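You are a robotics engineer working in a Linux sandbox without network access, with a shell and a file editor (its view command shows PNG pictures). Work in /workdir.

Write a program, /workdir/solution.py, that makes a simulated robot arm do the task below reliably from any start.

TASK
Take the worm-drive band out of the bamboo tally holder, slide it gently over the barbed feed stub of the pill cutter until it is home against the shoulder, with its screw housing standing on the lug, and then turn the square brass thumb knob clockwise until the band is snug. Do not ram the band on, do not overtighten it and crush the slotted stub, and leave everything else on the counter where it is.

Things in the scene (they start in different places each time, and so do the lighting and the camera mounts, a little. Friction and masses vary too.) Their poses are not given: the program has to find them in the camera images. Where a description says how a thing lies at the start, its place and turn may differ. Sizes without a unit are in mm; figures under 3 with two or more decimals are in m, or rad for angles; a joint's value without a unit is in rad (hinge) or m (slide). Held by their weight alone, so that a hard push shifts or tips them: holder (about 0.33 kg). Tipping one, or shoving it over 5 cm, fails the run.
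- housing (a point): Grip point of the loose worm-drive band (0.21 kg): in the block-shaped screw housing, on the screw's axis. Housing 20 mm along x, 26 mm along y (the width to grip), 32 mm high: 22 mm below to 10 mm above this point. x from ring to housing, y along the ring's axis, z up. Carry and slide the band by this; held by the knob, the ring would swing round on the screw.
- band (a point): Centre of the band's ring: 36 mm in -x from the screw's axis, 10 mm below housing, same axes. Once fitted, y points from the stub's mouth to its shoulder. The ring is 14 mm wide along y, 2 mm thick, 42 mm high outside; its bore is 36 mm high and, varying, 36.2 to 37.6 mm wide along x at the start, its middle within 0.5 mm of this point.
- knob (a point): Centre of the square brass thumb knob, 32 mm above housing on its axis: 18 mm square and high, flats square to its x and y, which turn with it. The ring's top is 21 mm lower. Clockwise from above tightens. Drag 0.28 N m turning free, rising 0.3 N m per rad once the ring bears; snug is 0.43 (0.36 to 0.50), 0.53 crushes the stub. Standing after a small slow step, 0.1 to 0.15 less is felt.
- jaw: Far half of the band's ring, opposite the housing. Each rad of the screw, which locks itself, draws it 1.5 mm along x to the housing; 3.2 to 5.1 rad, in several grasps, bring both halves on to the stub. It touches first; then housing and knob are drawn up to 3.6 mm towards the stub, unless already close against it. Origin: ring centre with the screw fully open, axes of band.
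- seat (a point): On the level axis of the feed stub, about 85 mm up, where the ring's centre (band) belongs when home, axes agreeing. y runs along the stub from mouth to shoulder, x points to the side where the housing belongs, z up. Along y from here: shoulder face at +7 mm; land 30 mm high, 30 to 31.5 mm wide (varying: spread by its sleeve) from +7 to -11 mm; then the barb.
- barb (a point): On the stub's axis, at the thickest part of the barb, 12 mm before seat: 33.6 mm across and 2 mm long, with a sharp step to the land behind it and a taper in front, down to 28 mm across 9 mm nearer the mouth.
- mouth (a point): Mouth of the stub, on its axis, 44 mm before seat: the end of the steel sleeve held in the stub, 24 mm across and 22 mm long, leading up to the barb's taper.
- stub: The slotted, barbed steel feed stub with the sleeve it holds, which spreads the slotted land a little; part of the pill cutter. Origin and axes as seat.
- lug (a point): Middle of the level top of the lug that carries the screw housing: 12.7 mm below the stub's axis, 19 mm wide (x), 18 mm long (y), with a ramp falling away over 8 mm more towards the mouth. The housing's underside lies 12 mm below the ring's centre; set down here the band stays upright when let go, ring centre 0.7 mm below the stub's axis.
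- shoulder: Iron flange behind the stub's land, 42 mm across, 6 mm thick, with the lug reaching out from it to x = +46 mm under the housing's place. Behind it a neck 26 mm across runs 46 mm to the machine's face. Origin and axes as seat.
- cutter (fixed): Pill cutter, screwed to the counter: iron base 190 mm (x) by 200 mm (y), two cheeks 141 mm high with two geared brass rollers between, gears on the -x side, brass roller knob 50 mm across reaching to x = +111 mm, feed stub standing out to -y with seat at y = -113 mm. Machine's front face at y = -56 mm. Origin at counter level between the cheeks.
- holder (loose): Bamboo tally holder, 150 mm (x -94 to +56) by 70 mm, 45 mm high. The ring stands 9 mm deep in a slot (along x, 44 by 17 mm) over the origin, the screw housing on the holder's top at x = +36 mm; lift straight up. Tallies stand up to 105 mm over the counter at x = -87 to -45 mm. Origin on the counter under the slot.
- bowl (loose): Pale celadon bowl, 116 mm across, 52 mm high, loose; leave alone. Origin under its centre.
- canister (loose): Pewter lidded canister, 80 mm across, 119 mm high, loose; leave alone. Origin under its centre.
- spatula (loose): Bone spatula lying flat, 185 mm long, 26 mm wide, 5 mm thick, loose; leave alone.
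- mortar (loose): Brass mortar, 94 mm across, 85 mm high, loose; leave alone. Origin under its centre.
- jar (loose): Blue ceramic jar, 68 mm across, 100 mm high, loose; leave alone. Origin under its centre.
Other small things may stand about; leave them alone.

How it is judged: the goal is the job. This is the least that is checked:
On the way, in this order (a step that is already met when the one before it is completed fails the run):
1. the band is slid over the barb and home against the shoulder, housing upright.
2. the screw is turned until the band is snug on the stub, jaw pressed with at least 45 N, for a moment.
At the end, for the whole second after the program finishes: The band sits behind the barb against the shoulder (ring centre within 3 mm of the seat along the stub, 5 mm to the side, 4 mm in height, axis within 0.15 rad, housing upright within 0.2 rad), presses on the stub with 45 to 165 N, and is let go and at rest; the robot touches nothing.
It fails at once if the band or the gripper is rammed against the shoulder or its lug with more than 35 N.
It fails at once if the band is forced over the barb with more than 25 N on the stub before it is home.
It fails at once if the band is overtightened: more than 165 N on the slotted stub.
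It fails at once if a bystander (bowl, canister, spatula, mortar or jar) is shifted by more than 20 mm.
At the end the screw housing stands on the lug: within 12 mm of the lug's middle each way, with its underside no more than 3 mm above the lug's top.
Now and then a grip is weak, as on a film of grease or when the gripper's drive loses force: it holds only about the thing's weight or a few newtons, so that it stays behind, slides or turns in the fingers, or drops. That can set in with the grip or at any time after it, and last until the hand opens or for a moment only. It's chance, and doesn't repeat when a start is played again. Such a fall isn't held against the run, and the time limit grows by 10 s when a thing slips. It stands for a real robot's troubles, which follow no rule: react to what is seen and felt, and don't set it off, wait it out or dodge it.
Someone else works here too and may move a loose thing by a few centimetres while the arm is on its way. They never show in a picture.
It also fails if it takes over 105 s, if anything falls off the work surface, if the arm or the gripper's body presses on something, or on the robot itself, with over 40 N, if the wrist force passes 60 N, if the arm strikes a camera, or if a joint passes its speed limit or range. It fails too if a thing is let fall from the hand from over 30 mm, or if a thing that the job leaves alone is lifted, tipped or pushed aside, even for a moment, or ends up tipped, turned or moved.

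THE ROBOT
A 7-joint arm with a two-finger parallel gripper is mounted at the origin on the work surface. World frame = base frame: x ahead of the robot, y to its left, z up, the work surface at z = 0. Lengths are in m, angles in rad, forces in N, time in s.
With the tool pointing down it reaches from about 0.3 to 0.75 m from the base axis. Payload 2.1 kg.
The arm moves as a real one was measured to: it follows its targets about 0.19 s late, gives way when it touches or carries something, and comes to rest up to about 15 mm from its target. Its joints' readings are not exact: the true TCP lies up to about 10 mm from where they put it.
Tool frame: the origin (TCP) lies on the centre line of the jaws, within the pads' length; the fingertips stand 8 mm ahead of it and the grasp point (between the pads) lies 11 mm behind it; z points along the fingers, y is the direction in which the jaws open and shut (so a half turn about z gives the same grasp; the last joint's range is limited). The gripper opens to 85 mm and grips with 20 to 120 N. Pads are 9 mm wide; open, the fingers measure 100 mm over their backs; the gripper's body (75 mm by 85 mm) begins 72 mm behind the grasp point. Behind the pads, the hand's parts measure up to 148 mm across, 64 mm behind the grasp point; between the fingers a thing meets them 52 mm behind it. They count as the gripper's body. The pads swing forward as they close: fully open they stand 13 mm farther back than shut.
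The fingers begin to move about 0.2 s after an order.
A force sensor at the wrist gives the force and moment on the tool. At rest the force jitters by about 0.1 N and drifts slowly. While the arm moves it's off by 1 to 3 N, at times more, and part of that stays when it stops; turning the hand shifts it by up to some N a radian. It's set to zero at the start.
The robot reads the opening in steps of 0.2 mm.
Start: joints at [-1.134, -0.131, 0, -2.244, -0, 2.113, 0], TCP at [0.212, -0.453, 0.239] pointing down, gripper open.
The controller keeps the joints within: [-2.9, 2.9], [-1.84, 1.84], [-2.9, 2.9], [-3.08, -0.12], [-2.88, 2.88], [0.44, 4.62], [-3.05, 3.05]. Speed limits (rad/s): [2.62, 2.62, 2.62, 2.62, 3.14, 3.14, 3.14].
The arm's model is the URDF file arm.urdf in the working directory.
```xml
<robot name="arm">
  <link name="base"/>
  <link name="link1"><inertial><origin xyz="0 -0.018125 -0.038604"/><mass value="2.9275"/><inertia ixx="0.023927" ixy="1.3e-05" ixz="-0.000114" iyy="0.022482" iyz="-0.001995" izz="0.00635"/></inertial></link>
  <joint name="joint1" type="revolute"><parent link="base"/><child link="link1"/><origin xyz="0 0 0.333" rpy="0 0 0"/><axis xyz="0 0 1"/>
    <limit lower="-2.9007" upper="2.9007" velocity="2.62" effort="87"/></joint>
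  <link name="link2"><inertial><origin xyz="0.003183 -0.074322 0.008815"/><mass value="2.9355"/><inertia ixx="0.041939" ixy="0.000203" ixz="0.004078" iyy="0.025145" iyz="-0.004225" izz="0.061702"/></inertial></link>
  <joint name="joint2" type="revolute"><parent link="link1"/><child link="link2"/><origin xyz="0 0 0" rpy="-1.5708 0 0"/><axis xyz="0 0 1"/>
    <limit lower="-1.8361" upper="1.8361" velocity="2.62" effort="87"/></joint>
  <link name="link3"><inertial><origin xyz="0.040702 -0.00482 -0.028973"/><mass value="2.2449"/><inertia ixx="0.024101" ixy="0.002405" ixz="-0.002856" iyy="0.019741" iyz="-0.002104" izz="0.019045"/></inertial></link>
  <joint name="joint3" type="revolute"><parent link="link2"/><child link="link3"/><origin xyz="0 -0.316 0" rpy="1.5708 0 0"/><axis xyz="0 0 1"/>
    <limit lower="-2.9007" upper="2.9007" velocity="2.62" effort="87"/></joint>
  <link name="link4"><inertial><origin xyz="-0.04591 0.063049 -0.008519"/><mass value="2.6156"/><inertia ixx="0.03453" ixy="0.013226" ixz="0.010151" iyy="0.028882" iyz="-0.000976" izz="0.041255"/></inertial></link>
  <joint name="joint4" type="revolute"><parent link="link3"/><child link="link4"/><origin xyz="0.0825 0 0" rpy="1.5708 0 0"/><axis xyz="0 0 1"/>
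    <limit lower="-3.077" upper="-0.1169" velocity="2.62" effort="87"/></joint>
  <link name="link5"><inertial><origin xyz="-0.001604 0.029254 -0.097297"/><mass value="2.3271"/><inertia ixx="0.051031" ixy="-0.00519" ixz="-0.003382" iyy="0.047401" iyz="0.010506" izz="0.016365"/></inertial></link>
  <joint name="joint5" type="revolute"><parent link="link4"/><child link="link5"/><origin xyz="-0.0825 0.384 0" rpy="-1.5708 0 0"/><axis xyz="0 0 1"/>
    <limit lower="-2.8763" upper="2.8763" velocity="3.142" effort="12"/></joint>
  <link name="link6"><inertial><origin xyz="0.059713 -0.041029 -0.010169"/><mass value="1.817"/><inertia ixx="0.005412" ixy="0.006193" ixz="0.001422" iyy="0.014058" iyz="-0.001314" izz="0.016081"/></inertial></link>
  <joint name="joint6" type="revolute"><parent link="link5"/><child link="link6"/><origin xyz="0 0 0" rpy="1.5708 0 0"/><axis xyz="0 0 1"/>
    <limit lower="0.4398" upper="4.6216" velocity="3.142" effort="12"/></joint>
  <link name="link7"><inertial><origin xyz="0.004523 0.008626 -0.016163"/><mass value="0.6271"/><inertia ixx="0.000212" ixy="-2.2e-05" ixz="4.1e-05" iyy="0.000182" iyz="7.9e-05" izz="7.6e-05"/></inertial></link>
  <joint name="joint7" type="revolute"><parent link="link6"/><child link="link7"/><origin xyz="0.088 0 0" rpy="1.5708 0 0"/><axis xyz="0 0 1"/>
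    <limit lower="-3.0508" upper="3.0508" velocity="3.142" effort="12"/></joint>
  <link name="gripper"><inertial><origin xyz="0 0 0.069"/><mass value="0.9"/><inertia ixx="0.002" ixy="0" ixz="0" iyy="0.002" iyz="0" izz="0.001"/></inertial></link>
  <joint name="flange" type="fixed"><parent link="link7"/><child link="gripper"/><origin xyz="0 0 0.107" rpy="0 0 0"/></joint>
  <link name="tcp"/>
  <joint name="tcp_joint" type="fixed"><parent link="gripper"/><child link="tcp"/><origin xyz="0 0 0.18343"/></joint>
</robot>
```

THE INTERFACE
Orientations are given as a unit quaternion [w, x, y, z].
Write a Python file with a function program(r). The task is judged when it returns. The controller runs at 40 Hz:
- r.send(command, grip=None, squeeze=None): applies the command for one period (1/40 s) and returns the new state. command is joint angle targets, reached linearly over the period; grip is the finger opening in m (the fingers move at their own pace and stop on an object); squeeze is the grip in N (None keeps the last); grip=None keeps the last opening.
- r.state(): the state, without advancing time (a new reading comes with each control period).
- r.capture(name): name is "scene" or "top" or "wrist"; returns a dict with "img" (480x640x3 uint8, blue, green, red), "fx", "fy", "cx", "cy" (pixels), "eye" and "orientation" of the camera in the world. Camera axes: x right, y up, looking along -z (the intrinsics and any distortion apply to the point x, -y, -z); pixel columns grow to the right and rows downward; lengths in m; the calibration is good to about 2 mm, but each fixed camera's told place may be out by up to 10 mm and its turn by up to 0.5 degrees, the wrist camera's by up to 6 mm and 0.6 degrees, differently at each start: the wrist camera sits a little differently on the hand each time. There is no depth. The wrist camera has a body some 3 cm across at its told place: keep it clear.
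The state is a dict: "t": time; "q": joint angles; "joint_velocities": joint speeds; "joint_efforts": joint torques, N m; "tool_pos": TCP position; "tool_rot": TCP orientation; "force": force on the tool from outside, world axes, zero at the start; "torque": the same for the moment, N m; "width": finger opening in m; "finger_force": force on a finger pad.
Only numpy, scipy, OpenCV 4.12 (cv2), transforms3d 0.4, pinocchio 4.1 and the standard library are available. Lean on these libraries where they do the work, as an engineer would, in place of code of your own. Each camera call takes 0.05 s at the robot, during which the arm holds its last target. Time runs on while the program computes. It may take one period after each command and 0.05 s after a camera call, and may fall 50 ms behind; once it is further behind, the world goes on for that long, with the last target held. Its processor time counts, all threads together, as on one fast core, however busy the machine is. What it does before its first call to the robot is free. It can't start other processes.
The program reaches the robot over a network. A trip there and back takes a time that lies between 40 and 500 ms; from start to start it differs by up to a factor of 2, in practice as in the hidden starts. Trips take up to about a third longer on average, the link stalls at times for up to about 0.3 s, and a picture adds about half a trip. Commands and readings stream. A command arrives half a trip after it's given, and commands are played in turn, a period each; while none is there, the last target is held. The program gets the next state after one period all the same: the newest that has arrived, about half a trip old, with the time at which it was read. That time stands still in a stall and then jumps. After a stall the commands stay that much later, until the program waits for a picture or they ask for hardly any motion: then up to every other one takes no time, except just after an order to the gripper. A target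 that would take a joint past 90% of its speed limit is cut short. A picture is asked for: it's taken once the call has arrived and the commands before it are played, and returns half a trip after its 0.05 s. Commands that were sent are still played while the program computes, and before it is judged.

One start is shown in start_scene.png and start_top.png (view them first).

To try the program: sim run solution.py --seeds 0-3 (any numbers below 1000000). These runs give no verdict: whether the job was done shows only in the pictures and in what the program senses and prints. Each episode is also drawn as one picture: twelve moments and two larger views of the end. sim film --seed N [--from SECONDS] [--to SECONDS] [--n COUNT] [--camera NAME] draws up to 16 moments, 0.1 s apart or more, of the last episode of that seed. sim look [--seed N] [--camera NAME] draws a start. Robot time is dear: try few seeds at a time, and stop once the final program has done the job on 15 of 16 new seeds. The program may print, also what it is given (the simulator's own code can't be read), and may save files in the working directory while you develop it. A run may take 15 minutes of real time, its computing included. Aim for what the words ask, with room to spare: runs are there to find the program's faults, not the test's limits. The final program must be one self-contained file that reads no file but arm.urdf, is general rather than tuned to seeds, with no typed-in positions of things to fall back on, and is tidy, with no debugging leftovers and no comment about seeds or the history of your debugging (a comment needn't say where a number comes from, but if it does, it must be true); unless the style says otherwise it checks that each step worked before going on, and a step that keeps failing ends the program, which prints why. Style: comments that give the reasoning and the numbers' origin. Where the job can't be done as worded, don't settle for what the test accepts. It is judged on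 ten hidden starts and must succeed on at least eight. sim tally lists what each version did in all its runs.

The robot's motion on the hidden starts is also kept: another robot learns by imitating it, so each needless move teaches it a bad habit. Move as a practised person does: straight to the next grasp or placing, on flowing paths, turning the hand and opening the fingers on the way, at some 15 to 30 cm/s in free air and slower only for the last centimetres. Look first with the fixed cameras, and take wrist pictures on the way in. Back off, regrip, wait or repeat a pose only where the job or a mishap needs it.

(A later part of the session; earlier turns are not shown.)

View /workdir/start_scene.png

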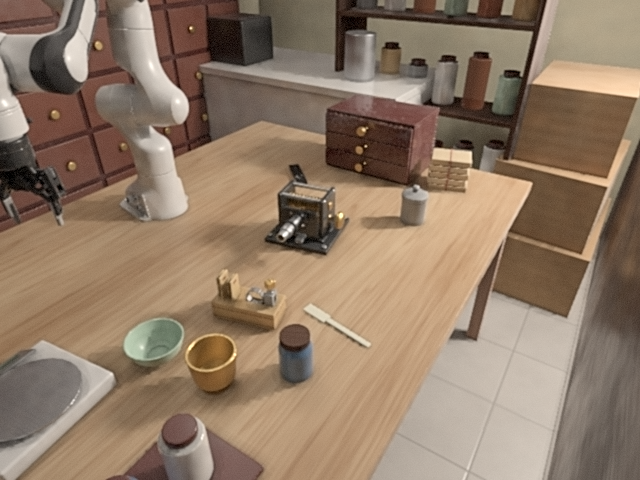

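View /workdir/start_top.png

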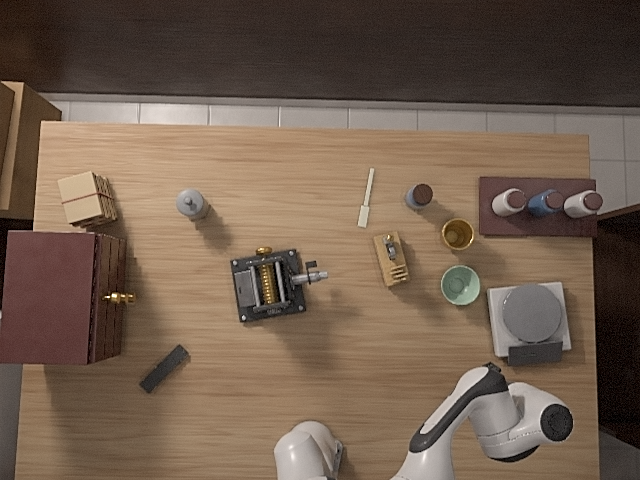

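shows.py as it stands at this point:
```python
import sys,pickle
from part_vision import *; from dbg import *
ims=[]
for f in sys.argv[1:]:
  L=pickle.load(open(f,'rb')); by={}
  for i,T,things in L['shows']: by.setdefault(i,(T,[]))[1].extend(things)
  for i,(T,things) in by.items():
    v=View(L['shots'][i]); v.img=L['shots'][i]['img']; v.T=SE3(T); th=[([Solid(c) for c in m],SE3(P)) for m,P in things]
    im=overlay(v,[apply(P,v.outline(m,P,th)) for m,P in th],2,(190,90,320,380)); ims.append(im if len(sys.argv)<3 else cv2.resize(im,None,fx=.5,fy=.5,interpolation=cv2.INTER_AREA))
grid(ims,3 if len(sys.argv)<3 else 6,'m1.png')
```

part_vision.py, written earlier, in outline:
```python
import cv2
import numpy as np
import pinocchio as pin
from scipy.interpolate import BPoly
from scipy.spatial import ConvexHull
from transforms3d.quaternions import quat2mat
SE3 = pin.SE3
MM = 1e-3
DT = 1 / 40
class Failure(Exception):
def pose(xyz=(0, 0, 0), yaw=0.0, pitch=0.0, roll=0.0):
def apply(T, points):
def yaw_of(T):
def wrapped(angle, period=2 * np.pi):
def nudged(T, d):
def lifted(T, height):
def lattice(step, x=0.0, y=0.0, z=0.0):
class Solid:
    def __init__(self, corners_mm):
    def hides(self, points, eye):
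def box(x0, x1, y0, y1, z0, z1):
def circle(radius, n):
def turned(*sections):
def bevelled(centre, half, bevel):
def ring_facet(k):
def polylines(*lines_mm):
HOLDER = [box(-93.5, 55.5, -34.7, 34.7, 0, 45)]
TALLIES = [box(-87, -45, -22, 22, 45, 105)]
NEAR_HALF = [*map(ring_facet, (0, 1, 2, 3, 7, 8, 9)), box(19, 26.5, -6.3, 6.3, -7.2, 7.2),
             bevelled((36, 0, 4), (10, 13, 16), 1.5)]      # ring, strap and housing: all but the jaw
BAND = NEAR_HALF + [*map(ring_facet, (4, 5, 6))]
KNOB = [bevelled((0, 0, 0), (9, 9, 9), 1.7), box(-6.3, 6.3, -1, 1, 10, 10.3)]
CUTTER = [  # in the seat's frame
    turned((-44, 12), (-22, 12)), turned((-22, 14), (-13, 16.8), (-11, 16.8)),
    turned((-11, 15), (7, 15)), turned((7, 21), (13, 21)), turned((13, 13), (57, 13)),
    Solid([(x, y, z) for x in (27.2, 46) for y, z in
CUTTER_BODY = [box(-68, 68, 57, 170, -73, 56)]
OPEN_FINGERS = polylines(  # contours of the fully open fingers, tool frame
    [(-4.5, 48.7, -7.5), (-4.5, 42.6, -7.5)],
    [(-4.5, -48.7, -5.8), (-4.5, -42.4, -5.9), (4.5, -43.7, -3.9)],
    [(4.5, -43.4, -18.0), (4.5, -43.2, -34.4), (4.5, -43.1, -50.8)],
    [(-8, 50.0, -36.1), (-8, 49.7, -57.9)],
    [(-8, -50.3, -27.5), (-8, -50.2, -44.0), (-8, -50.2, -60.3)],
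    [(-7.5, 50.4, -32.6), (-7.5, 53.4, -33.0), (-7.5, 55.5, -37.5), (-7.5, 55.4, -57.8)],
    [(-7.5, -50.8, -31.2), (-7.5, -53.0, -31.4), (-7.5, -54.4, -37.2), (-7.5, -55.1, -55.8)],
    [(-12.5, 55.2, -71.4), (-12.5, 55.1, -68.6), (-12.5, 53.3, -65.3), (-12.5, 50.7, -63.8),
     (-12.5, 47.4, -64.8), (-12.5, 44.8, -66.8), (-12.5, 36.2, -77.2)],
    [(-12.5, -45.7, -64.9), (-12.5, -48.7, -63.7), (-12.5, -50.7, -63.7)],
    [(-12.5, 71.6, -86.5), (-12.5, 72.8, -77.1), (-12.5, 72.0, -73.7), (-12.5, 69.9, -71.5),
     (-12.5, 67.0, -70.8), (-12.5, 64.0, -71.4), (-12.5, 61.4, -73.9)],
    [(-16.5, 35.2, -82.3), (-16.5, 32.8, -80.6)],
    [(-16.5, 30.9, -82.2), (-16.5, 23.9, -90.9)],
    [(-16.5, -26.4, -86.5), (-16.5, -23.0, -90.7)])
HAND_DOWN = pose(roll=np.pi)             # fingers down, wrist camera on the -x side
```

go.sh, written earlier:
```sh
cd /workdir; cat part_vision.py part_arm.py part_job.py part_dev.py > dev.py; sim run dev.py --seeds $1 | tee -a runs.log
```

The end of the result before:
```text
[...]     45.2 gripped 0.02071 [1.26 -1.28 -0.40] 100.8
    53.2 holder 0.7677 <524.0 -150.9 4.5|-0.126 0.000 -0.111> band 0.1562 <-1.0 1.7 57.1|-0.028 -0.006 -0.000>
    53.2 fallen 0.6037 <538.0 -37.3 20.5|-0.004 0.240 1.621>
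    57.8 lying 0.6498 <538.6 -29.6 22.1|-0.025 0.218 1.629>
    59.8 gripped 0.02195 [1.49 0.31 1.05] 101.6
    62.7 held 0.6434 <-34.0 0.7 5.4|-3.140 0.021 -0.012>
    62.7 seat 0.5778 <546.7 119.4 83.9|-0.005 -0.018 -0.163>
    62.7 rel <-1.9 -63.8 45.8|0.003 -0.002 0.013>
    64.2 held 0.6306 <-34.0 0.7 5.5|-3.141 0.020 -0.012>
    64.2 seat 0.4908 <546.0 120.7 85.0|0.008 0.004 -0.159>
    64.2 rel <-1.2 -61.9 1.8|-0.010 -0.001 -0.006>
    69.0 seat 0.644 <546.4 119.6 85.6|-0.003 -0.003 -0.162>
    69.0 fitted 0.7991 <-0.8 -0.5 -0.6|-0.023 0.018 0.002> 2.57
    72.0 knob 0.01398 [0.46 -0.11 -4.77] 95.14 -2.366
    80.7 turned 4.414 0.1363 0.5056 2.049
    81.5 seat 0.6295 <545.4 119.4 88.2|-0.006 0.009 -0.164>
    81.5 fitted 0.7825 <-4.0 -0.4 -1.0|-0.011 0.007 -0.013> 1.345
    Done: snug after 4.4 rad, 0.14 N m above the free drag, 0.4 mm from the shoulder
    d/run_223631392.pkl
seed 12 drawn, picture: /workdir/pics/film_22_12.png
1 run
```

```bash
cd /workdir && sed -n '/^# -* the job/,$p' solution.py | sed -n 60,200p; sim run solution.py --seeds 100-103 | tee -a runs.log
```

```text
        self.arm = Arm(robot)
        self.told_mount = self.mount = None     # wrist camera in the hand: as told, and true
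        self.holder = self.seat = None          # poses, kept up to date from the pictures
        self.seat_seen = False                  # by the wrist camera, not just from the top
        self.fallen = None                      # the band's pose, while it lies outside the holder
        self.picked_at = None                   # the hand's pose where it took the band
        self.held = None                        # the band's pose in the hand
        self.knob_angle = 0.0                   # in the band

    def run(self):
        self.survey()
        self.arm.step(grip=OPENING)
        # From 12 cm up the wrist camera takes in the holder even if it has been moved.
        self.arm.move(lifted(self.holder * RING_IN_HOLDER * HOUSING_GRASP, 0.12), speed=0.4)
        for _ in range(TRIES):
            try:
                self.take(HOUSING_GRASP, HOUSING_WIDTH)
                self.carry()
                self.slide_on()
                break
            except Lost as why:
                print("Trying again:", why)
                self.find_again()
        else:
            raise Failure("the band keeps slipping from the hand")
        self.tighten()

    # ---- looking

    def survey(self):
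        """Find holder and cutter from above, and the wrist camera's mount from the open fingers."""
        top, wrist = View(self.robot.capture("top")), View(self.robot.capture("wrist"))
        self.holder, holder_score = find_on_counter(top, HOLDER_PATCHES, 0.045)
        cutter, cutter_score = find_on_counter(top, CUTTER_PATCHES, 0.05)
        self.seat = cutter * pose((0, -0.113, SEAT_HEIGHT))
        wrist.T = self.told_mount = self.arm.hand().inverse() * wrist.T
        self.mount, quality = calibrate_wrist(wrist)
        if holder_score < 0.3 or cutter_score < 0.5:
            raise Failure("the top camera does not show the holder and the cutter")
        if quality < SEEN:
            raise Failure("the wrist camera does not show the fingers")

    def look(self):
        """A wrist picture, the hand's pose in it, and the fingers as things in the way."""
        view = View(self.robot.capture("wrist"))
        self.arm.state = self.robot.state()
        hand = self.arm.levelled(view.T * self.told_mount.inverse())
        view.T = hand * self.mount
        return view, hand, (fingers(self.arm.state["width"]), hand)

    def see_band_in_holder(self, view, in_way):
        """The band's pose, set upright, or None if it does not stand in the slot."""
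        holder, holder_quality = locate_holder(view, self.holder, in_way)
        band, angle, quality = locate_band(view, holder * RING_IN_HOLDER, [(HOLDER, holder), in_way],
                                           [0.0015, 0.0012, 0.0005, 0.025, 0.015, 0.015])
        if holder_quality < SEEN or quality < BAND_SEEN:
            return None
        self.holder, self.knob_angle = pose(holder.translation, yaw_of(holder)), angle
        return pose(apply(band, HOUSING_IN_BAND), yaw_of(band)) * pose(-HOUSING_IN_BAND)

    def see_loose_band(self):
        """The band's pose, in the holder or where it was last seen lying."""
        view, _, in_way = self.look()
        if self.fallen is None:
            band = self.see_band_in_holder(view, in_way)
        else:
            band, _, quality = locate_band(view, self.fallen, [in_way], LYING_SPREAD, 0.007)
            band = self.fallen = band if quality > BAND_SEEN else None
        if band is None:
            raise Lost("the band is not where it was")
        return band

    def see_held_band(self, view, hand, in_way):
        if self.arm.empty():
            raise Lost("the fingers are empty")
        band, _, quality = locate_held_band(view, hand, self.held, self.knob_angle, in_way)
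        if quality < BAND_SEEN:
            self.put_back("the band has shifted in the hand beyond recognition")
        self.held = hand.inverse() * band
        return band

    def see_seat(self, view, hand, blockers):
        """Update the seat. Returns the correction this makes to other poses from the same picture."""
        seat, quality = locate_seat(view, self.seat, blockers, 0.006 if self.seat_seen else 0.04)
        if quality < SEEN:
            raise Failure("the stub is not to be seen")
        # The stub is level, so any tilt it shows is the hand's, from errors in the joints' readings.
        right = pin.exp3(np.cross(seat.rotation[:, 2], [0, 0, 1]))
        correction = SE3(right, hand.translation - right @ hand.translation)
        self.arm.tilt = right @ self.arm.tilt
        self.seat, self.seat_seen = correction * seat, True
        return correction

    def see_band_and_stub(self):
        """The held band's pose in the seat's frame, from one picture, so the arm's errors drop out."""
        view, hand, in_way = self.look()
        band = self.see_held_band(view, hand, in_way)
        correction = self.see_seat(view, hand, [in_way, (BAND, band)])
        return self.seat.inverse() * correction * band

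    def see_fitted_band(self):
        """The band standing free on the stub: its distance from home, and the knob's pose."""
        view, hand, in_way = self.look()
        correction = self.see_seat(view, hand, [in_way, (BAND, self.seat)])
        view.T = correction * view.T
        band, knob, quality = locate_fitted_band(view, self.seat, (in_way[0], correction * hand))
        if quality < BAND_SEEN:
            raise Failure("the band is not to be seen on the stub")
        return -self.seat.actInv(band.translation)[1], knob

    # ---- from the holder to the stub

    def bumped(self, limit):
        """A test for contact. The sensor is 1 to 3 N off in motion, so limit must be well above."""
        rest = np.array(self.arm.state["force"])
        return lambda: np.linalg.norm(self.arm.state["force"] - rest) > limit

    def slid_off(self):
        """A test for the pads leaving the housing, which lets them close further."""
        gripped = self.arm.state["width"]
        return lambda: self.arm.state["width"] < min(gripped, HOUSING_WIDTH[0] + 0.002) - 0.003

    def take(self, grasp_in_band, widths, opening=OPENING):
        """Look, line up, go in along the fingers and grip. Looks again whenever it had to move far."""
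        arm = self.arm
        for _ in range(TRIES + 2):
            grasp = self.see_loose_band() * grasp_in_band
            before = grasp * pose((0, 0, -0.066))       # fingertips 1 cm short of the knob
            if np.linalg.norm(arm.hand().translation - before.translation) > 0.012:
                arm.move(before)
                continue
            if arm.move(before, grasp * pose((0, 0, -0.04)), grasp, speed=0.11, stop=self.bumped(8)):
                width = arm.close()
                if widths[0] < width < widths[1]:
                    # The pads centre and square the band; what the arm missed by in x and z stays.
                    self.held = pose(arm.hand().actInv(grasp.translation) * [1, 0, 1]) * grasp_in_band.inverse()
                    self.picked_at = arm.target()
                    arm.exert = BAND_WEIGHT
                    return
                arm.open(opening)
            print("Trying again: no firm hold on the band")
seed 100: ran (27.9 s, 1.22 s of it while the program computed)
  peaks (forces smoothed over 0.04 s; joint_speed as a share of its limit): {'wrist_N': 14.62, 'joint_speed': 0.6}
  printed:
    Done: snug after 4.9 rad, 0.14 N m above the free drag, 0.5 mm from the shoulder
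seed 101: ran (33.21 s, 1.63 s of it while the program computed)
  peaks (forces smoothed over 0.04 s; joint_speed as a share of its limit): {'wrist_N': 13.34, 'joint_speed': 0.59}
  printed:
    Trying again: the grip has gone weak
    Done: snug after 4.2 rad, 0.14 N m above the free drag, 0.2 mm from the shoulder
seed 102: ran (26.26 s, 1.2 s of it while the program computed)
  peaks (forces smoothed over 0.04 s; joint_speed as a share of its limit): {'wrist_N': 13.88, 'joint_speed': 0.59}
  printed:
    Done: snug after 4.3 rad, 0.14 N m above the free drag, 0.6 mm from the shoulder
seed 103: ran (35.16 s, 1.52 s of it while the program computed)
  peaks (forces smoothed over 0.04 s; joint_speed as a share of its limit): {'wrist_N': 12.73, 'joint_speed': 0.61}
  printed:
    Trying again: the ring did not go home
    Done: snug after 5.2 rad, 0.14 N m above the free drag, 0.3 mm from the shoulder
seed 100 drawn, picture: /workdir/pics/film_26_100.png
seed 101 drawn, picture: /workdir/pics/film_26_101.png
seed 102 drawn, picture: /workdir/pics/film_26_102.png
seed 103 drawn, picture: /workdir/pics/film_26_103.png
4 run
```

```bash
cd /workdir && sim film --seed 103 --from 11 --to 19 --n 12 --camera wrist; sim film --seed 101 --from 6 --to 13 --n 12 --camera wrist; sh go.sh 103 | grep -v "look err"; cat tr.py
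```

```text
picture: /workdir/pics/part_4_103.png
picture: /workdir/pics/part_5_101.png
seed 103: ran (36.75 s, 1.7 s of it while the program computed)
  peaks (forces smoothed over 0.04 s; joint_speed as a share of its limit): {'wrist_N': 13.91, 'joint_speed': 0.61}
  printed:
    0.0 survey 0.4755 0.8243 0.8717 <431.0 -246.0 0.0|0.000 -0.000 0.160> <624.4 81.3 85.0|0.000 -0.000 0.200>
    3.1 holder 0.4497 <427.4 -275.7 2.0|-0.001 0.001 0.144> band 0.7018 <-0.6 -0.3 57.1|-0.018 0.011 -0.006>
    4.6 holder 0.5312 <429.2 -273.9 -3.7|-0.001 0.003 0.145> band 0.47 <-1.8 0.3 57.8|-0.023 0.019 -0.006>
    7.0 gripped 0.02248 [0.48 0.20 0.83] 99.76
    9.4 held 0.5983 <-36.0 0.2 0.3|3.133 0.013 0.003>
    9.4 seat 0.5356 <624.2 55.3 84.8|-0.007 -0.007 0.177>
    9.4 rel <6.5 -50.0 50.2|-0.001 -0.006 0.017>
    10.8 held 0.5966 <-36.1 0.2 0.1|3.132 0.013 0.005>
    10.8 seat 0.451 <623.6 57.0 85.1|0.004 0.001 0.180>
    10.8 rel <-1.2 -62.8 2.5|-0.004 0.000 -0.006>
    Trying again: the ring did not go home
    15.8 held 0.6322 <-36.2 0.3 -0.0|3.132 0.010 0.004>
    15.8 seat 0.5283 <623.7 57.3 85.9|-0.005 -0.003 0.179>
    15.8 rel <1.1 -34.2 0.4|-0.012 0.001 -0.010>
    19.6 seat 0.6023 <624.2 56.6 85.7|-0.002 0.001 0.179>
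    19.6 fitted 0.7271 <2.0 -0.7 -0.2|-0.016 0.004 0.027> -3.024
    21.8 knob 0.01398 [1.09 0.36 -5.33] 94.94 -1.586
    29.0 turned 4.482 0.01378 0.3856 2.895
    29.0 seat 0.5962 <623.2 56.3 86.2|0.003 0.000 0.177>
    29.0 fitted 0.7837 <-3.6 -0.6 -1.4|-0.016 0.000 -0.009> 1.937
    31.1 knob 0.01398 [1.58 -0.84 -5.28] 96.18 1.299
    34.1 turned 5.239 0.1427 0.5119 2.075
    34.9 seat 0.7054 <623.7 54.5 86.1|-0.002 0.001 0.176>
    34.9 fitted 0.7105 <-4.0 -0.3 -0.8|-0.014 0.014 -0.012> 1.175
    Done: snug after 5.2 rad, 0.14 N m above the free drag, 0.3 mm from the shoulder
    d/run_223734281.pkl
seed 103 drawn, picture: /workdir/pics/film_27_103.png
1 run
import pickle,sys,numpy as np
np.set_printoptions(linewidth=200,suppress=True,precision=2)
L=pickle.load(open(sys.argv[1],'rb')); a,b,n=map(float,sys.argv[2:5])
for i,(c,s,g) in enumerate(L['steps']):
    if a<s['t']<b and (i%n==0 or g is not None): print('%.2f cmd %.3f q7 %.3f v %.2f tz %.3f eff %.2f w %.1f ff %.0f'%(s['t'],c[6],s['q'][6],s['joint_velocities'][6],s['torque'][2],s['joint_efforts'][6],s['width']*1e3,s['finger_force']),s['force'],s['torque'][:2],(s['tool_pos']*1e3).round(1),g or '')
```

```bash
cd /workdir && python3 shows.py d/run_223734281.pkl; python3 tr.py d/run_223734281.pkl 12.2 15.9 5 | cut -d' ' -f1,12-
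```

View /workdir/m1.png

View /workdir/pics/part_5_101.png

```text
12.24 w 22.5 ff 100 [-0.48  0.88 -2.31] [0.01 0.02] [667.9  18.2  85.4] 
12.37 w 22.5 ff 100 [-0.38  1.01 -1.95] [0.01 0.  ] [667.5  21.8  85. ] 
12.48 w 22.5 ff 100 [-0.11  1.4  -2.3 ] [0.01 0.01] [667.   25.2  84.8] 
12.62 w 22.5 ff 100 [-0.28  0.92 -2.66] [0.02 0.03] [666.4  29.2  84.8] 
12.73 w 22.5 ff 100 [-0.28  0.79 -2.46] [0.01 0.02] [665.8  32.7  84.8] 
12.87 w 22.5 ff 100 [-0.52  1.08 -2.31] [0.01 0.03] [665.1  36.6  84.8] 
12.99 w 22.5 ff 100 [-0.34  0.47 -1.85] [-0.06  0.01] [665.   39.7  85.7] 
13.12 w 22.5 ff 100 [ 0.06 -2.03 -1.38] [-0.83 -0.14] [664.9  41.4  86.3] 
13.24 w 22.5 ff 100 [ 0.34 -3.22 -1.76] [-1.25 -0.19] [664.8  41.5  86.3] 
13.38 w 22.5 ff 100 [ 0.66 -4.54 -1.41] [-1.68 -0.25] [664.8  41.7  86.3] 
13.50 w 22.5 ff 100 [ 0.46 -6.22 -1.25] [-2.13 -0.3 ] [664.7  41.9  86.3] 
13.62 w 22.5 ff 100 [ 0.68 -7.   -1.19] [-2.39 -0.33] [664.7  42.1  86.4] 
13.75 w 22.5 ff 100 [ 0.9  -7.84 -0.97] [-2.54 -0.33] [664.6  42.2  86.4] 
13.85 w 22.5 ff 100 [ 0.77 -7.84 -0.77] [-2.57 -0.31] [664.6  42.2  86.4] 
13.97 w 22.5 ff 100 [ 0.68 -7.65 -0.9 ] [-2.5 -0.3] [664.6  42.2  86.4] 
14.12 w 22.5 ff 100 [ 0.89 -9.74 -0.58] [-3.14 -0.38] [664.6  42.4  86.4] 
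14.24 w 22.5 ff 100 [  1.57 -11.95   0.39] [-3.8  -0.58] [664.5  42.7  86.3] 
14.32 w 22.5 ff 100 [  1.94 -12.72   0.89] [-4.08 -0.67] [664.5  42.8  86.3] 
14.49 w 22.5 ff 100 [  1.86 -12.8    0.85] [-4.03 -0.67] [664.5  42.8  86.3] 
14.62 w 22.5 ff 100 [  1.89 -12.87   0.88] [-4.03 -0.67] [664.5  42.8  86.3] 
14.74 w 22.5 ff 100 [  1.91 -12.81   0.82] [-4.04 -0.67] [664.5  42.8  86.3] 
14.84 w 22.5 ff 100 [  1.85 -12.88   0.73] [-4.04 -0.67] [664.5  42.8  86.3] 
15.00 w 22.5 ff 100 [  1.94 -12.82   0.82] [-4.04 -0.68] [664.5  42.8  86.3] 
15.12 w 22.5 ff 100 [  1.91 -12.8    0.87] [-4.04 -0.66] [664.5  42.8  86.3] 
15.25 w 22.5 ff 100 [  1.79 -12.75   0.95] [-4.04 -0.67] [664.5  42.8  86.3] 
15.35 w 22.5 ff 100 [  1.92 -12.89   0.73] [-4.05 -0.68] [664.5  42.8  86.3] 
15.49 w 22.5 ff 100 [-0.7   0.47 -0.96] [0.06 0.04] [664.7  41.5  86.4] 
15.62 w 22.5 ff 100 [-0.78  1.4  -2.15] [0.1  0.05] [664.7  40.   86.4] 
15.74 w 22.5 ff 100 [-0.24  0.93 -2.33] [0.06 0.04] [665.4  36.3  86.5]
```

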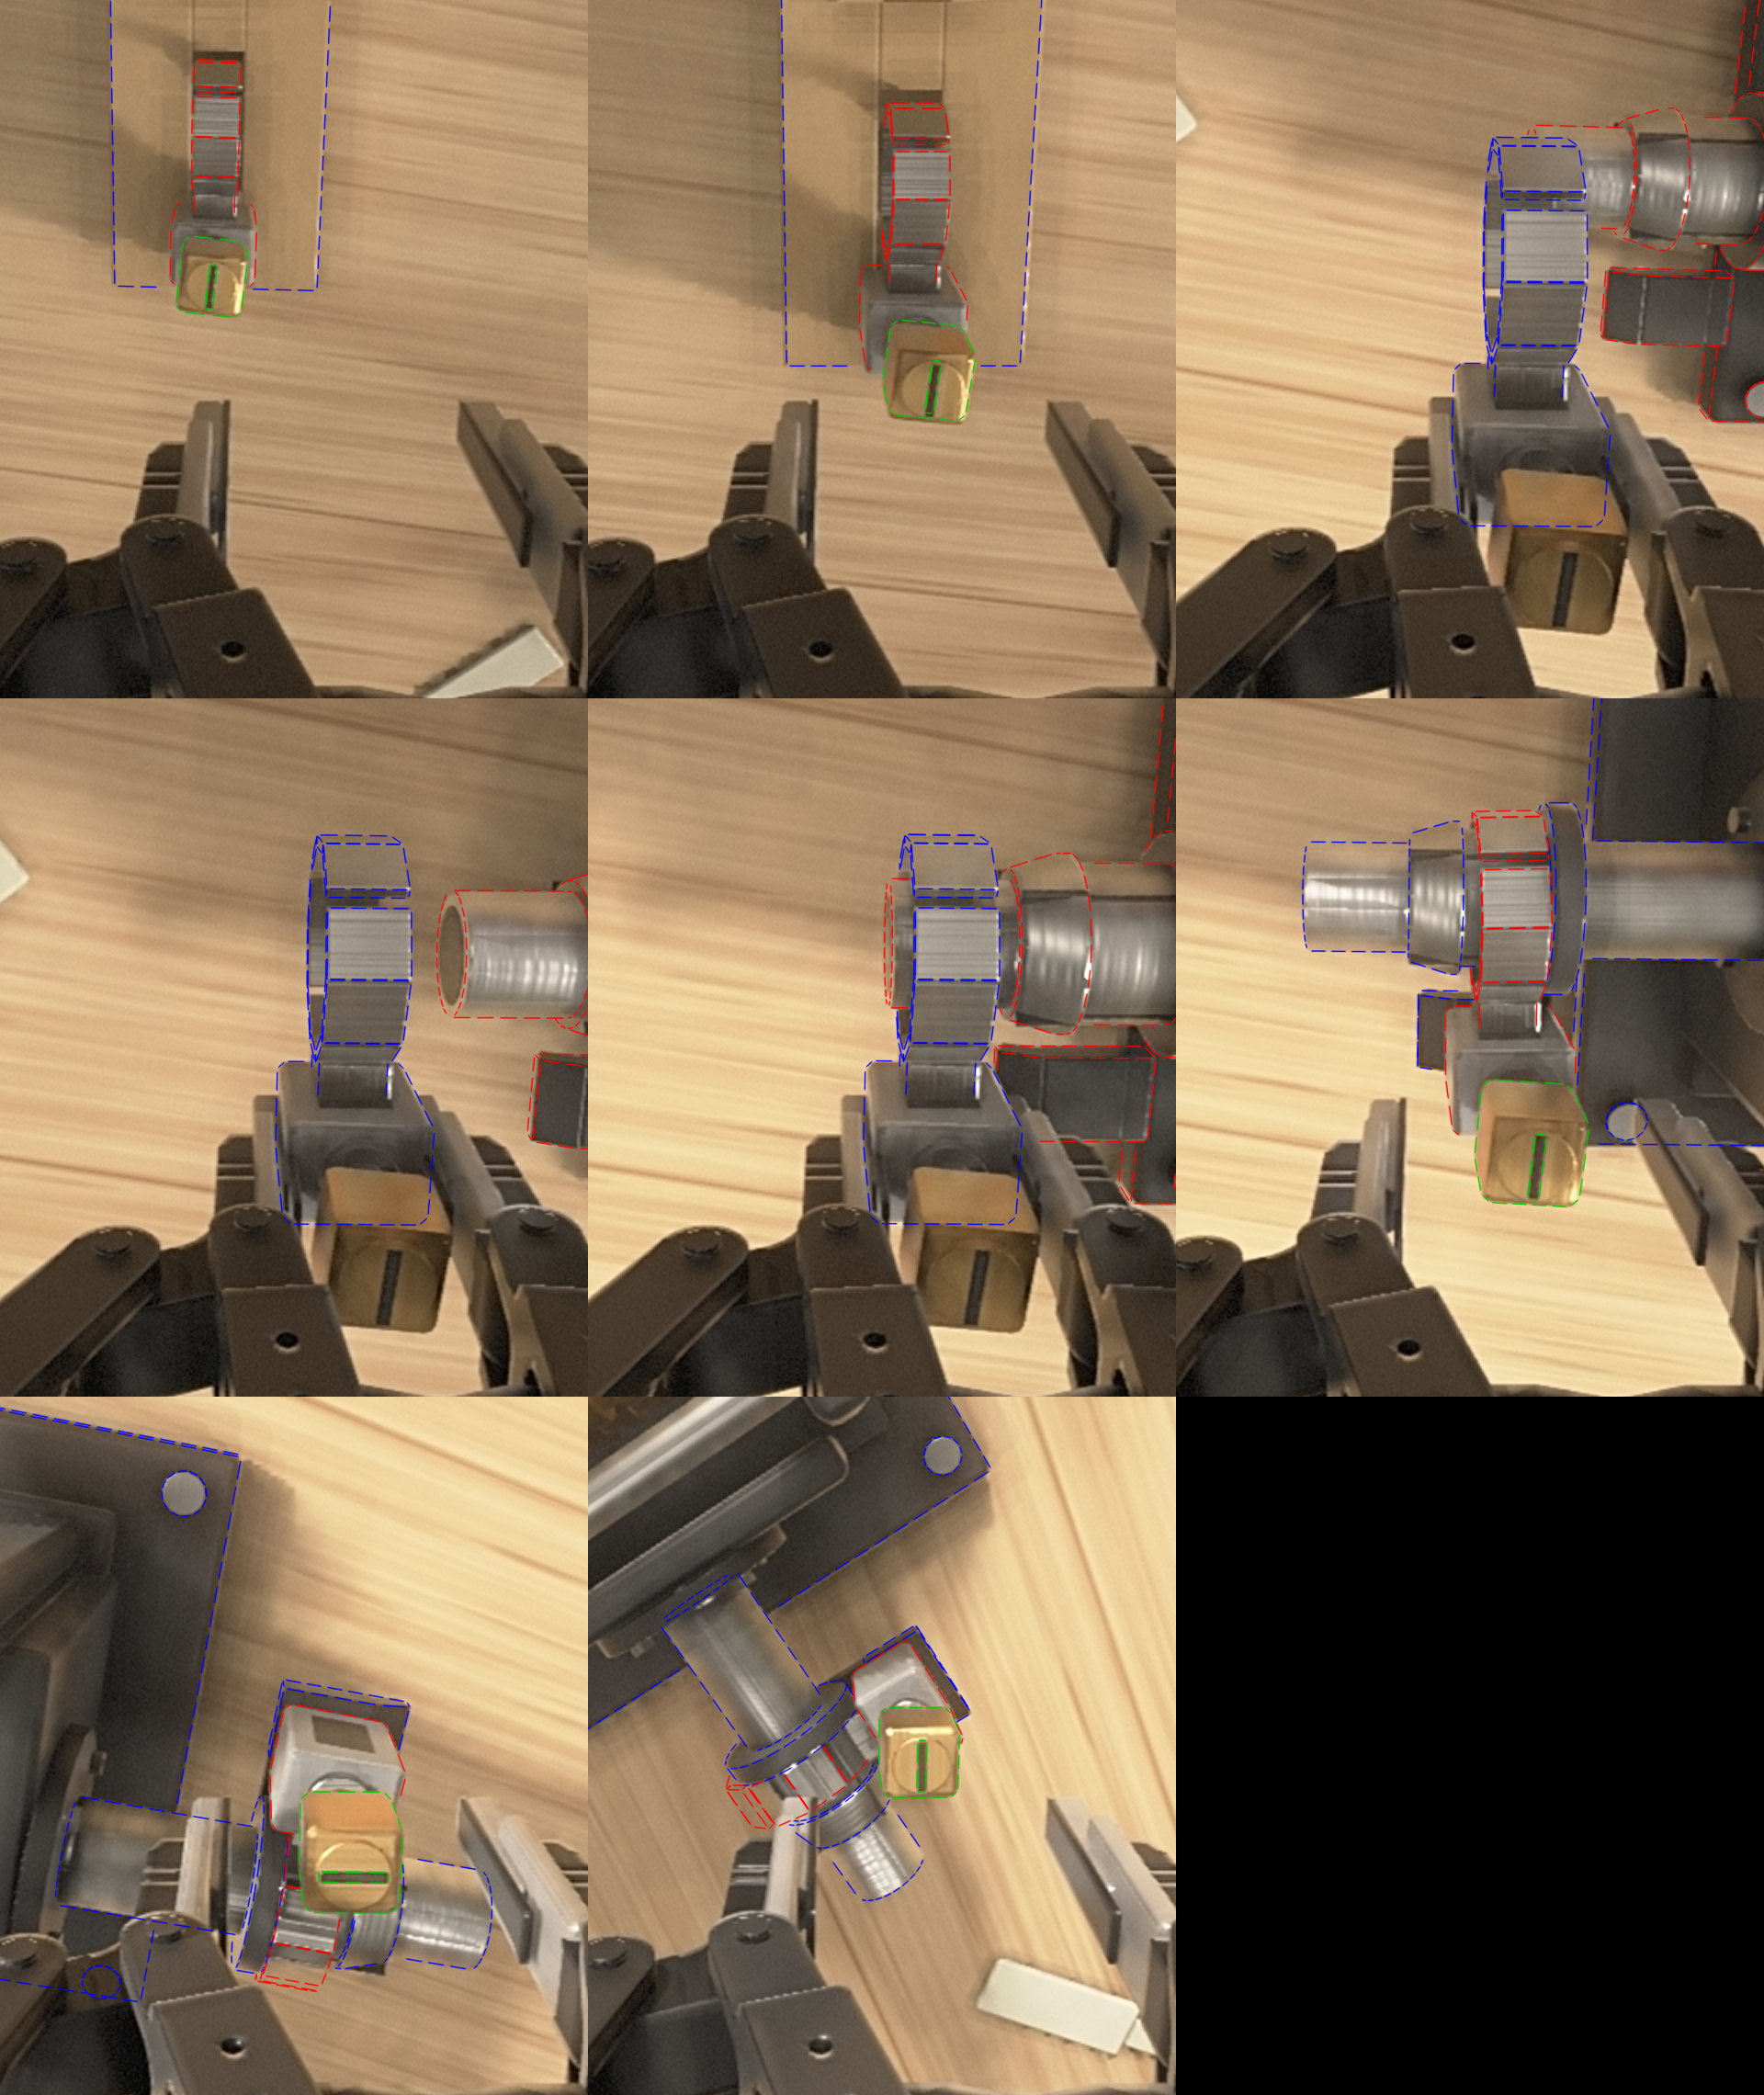

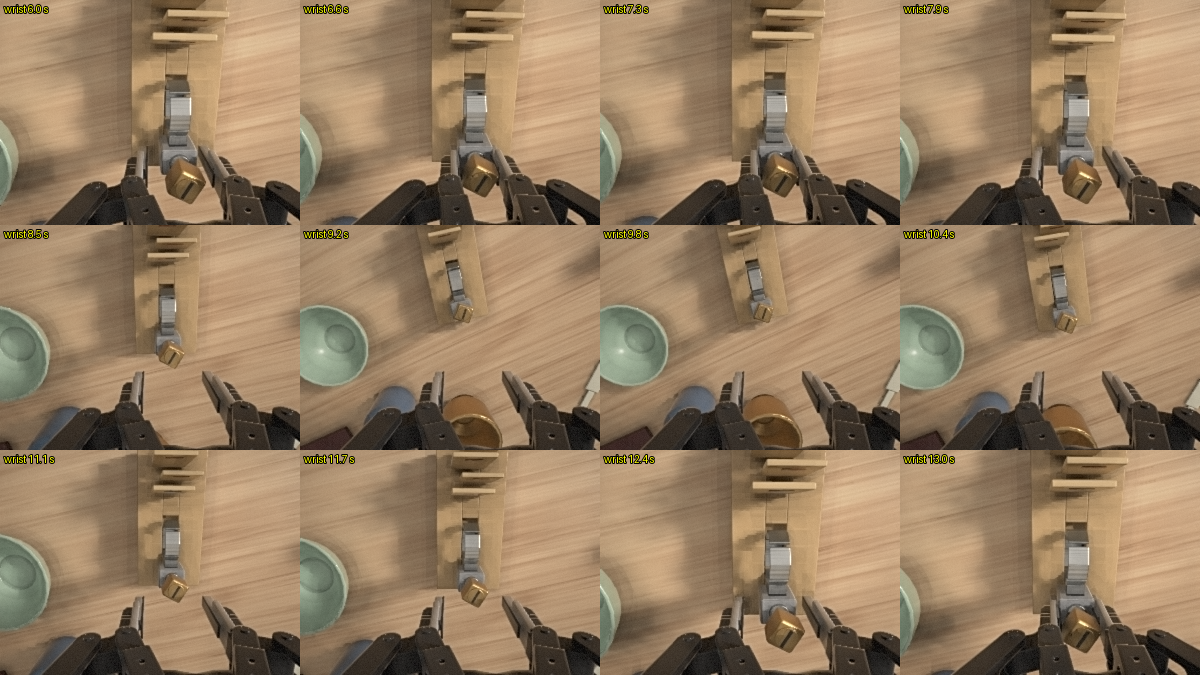

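```bash
cd /workdir && cat > t6.py <<'EOF'
import sys,pickle
from part_vision import *
np.set_printoptions(linewidth=200,suppress=True,precision=1)
for f in sys.argv[1:]:
  L=pickle.load(open(f,'rb')); by={}
  for i,T,things in L.get('shows',[]): by.setdefault(i,[]).append((T,things))
  H=[i for i,e in by.items() if len(e)==2 and len(e[0][1][0][0])==12 and len(e[1][1])==1 and len(e[1][1][0][0])==9]
  if len(H)<2: continue
  i=H[1]; band=SE3(by[i][0][1][0][1]); seat=SE3(by[i][1][1][0][1]); sh=L['shots'][i]; st=sh['state']
  hand=SE3(quat2mat(st['tool_rot']),np.array(st['tool_pos'])); held=hand.inverse()*band
  rel=np.array([(seat.inverse()*SE3(quat2mat(s['tool_rot']),np.array(s['tool_pos']))*held).translation*1e3 for c,s,g in L['steps'][sh['step']:sh['step']+140]])
  idx=[0]+[np.argmax(rel[:,1]>d) for d in (-55,-48,-41,-34,-28,-23,-15,-5)]
  print(f[-8:],seat.translation.round(2)*100,'%.2f'%yaw_of(seat),'z',rel[idx,2],'x',rel[idx,0])
EOF
python3 t6.py $(ls -t d/run_*.pkl | head -20); grep -A14 "seed 103" runs.log | grep "look err" | tail -5; sed -n '/def press(/,/def move/p' part_arm.py
```

```text
4281.pkl [62.  6.  9.] 0.18 z [2.5 1.9 1.  0.3 0.3 0.3 1.5 2.5 2.5] x [-1.1 -0.4  0.   0.4  0.6  0.6  1.2 -1.1 -1.1]
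1392.pkl [55. 12.  8.] -0.16 z [1.8 2.3 2.2 2.1 2.  1.9 1.7 1.5 1.3] x [-1.1 -0.2 -0.2 -0.2 -0.2 -0.2 -0.2 -0.2  0.1]
0657.pkl [52. -4.  8.] -0.23 z [2.9 3.  3.  3.  2.9 2.8 2.4 1.2 1.3] x [-0.2 -0.  -0.   0.   0.   0.  -0.1  0.3  0.2]
2062.pkl [58.  5.  9.] -0.17 z [2.1 3.  3.  2.9 2.8 2.8 1.7 0.7 0.9] x [ 0.  -0.  -0.  -0.  -0.  -0.  -0.1  0.3  0.4]
2122.pkl [64. 16.  9.] -0.06 z [1.6 2.7 2.9 2.8 2.7 2.6 2.5 1.1 1.2] x [ 0.  -0.1 -0.1 -0.2 -0.2 -0.1  0.   0.2  0.2]
2983.pkl [52. 18.  8.] -0.21 z [1.8 1.7 1.9 1.9 1.8 1.8 1.7 1.5 0.7] x [ 0.7 -0.4 -0.5 -0.5 -0.5 -0.5 -0.5 -0.6 -0.7]
2812.pkl [67. -8.  9.] 0.14 z [ 0.1 -1.4 -1.8 -1.7 -1.8 -1.9 -1.  -0.4 -0.3] x [-0.7  0.1  0.4  0.6  0.6  0.5  0.8  1.   1.4]
8117.pkl [57.  6.  9.] 0.14 z [ 0.5  0.8  0.6 -0.2 -0.4 -0.7 -0.1  0.3  0.4] x [-0.5 -0.5 -0.1 -0.2 -0.   0.3  0.9  0.9  1.2]
3667.pkl [64. 16.  9.] -0.06 z [1.4 1.6 1.6 1.5 1.5 1.4 1.2 0.9 0.3] x [-0.5 -0.1 -0.3 -0.  -0.2 -0.3 -0.3 -0.3 -0.3]
1749.pkl [52. 18.  8.] -0.21 z [0.1 0.6 0.8 0.8 0.7 0.7 2.9 0.1 0.1] x [ 0.8 -0.1 -0.2 -0.2 -0.2 -0.2  0.4  0.8  0.8]
6283.pkl [63.  0.  9.] -0.14 z [0.9 0.9 1.8 1.8 1.6 1.6 1.6 1.2 0.7] x [-0.4 -0.6  0.1  0.2 -0.  -0.3 -0.3 -0.3 -0.3]
2673.pkl [59.  9.  8.] -0.11 z [1.1 1.5 1.5 1.5 1.4 1.2 1.1 1.2 1.3] x [-0.6 -0.1  0.2 -0.2 -0.2 -0.2 -0.2  0.   0.2]
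7826.pkl [58.  3.  9.] -0.20 z [ 0.2 -0.1 -0.1 -0.1 -0.2 -0.2 -0.   0.2  0.2] x [ 1.1  0.1  0.  -0.  -0.  -0.  -0.1  1.1  1.1]
7649.pkl [62.  5.  9.] 0.23 z [-0.6 -0.8 -1.3 -2.1 -2.1 -2.  -0.5  0.   0.1] x [-1.2 -0.8 -0.   0.5  0.7  0.7  1.2  1.   1.4]
7248.pkl [61. 12.  9.] 0.04 z [-2.  -1.4 -0.3 -0.4 -0.5 -0.5 -0.6 -1.6 -1.3] x [-0.7 -0.7 -0.5 -0.5 -0.5 -0.5 -0.2  0.6  0.8]
    3.1   look err [-0.08 0.20 0.08]
    4.6   look err [0.39 1.01 0.88]
    9.4   look err [-0.90 -0.12 -0.16]
    10.8   look err [-0.63 -1.56 -1.10]
    def press(self, force, seconds):
        """Stay, and bring the exerted force to this value."""
        for self.exert in np.linspace(self.exert, force, round(seconds / DT)):
            self.heading *= 0.8
            self.step()

    def move(self, *poses, speed=0.3, spin=0.0, even=False, stop=None):
```

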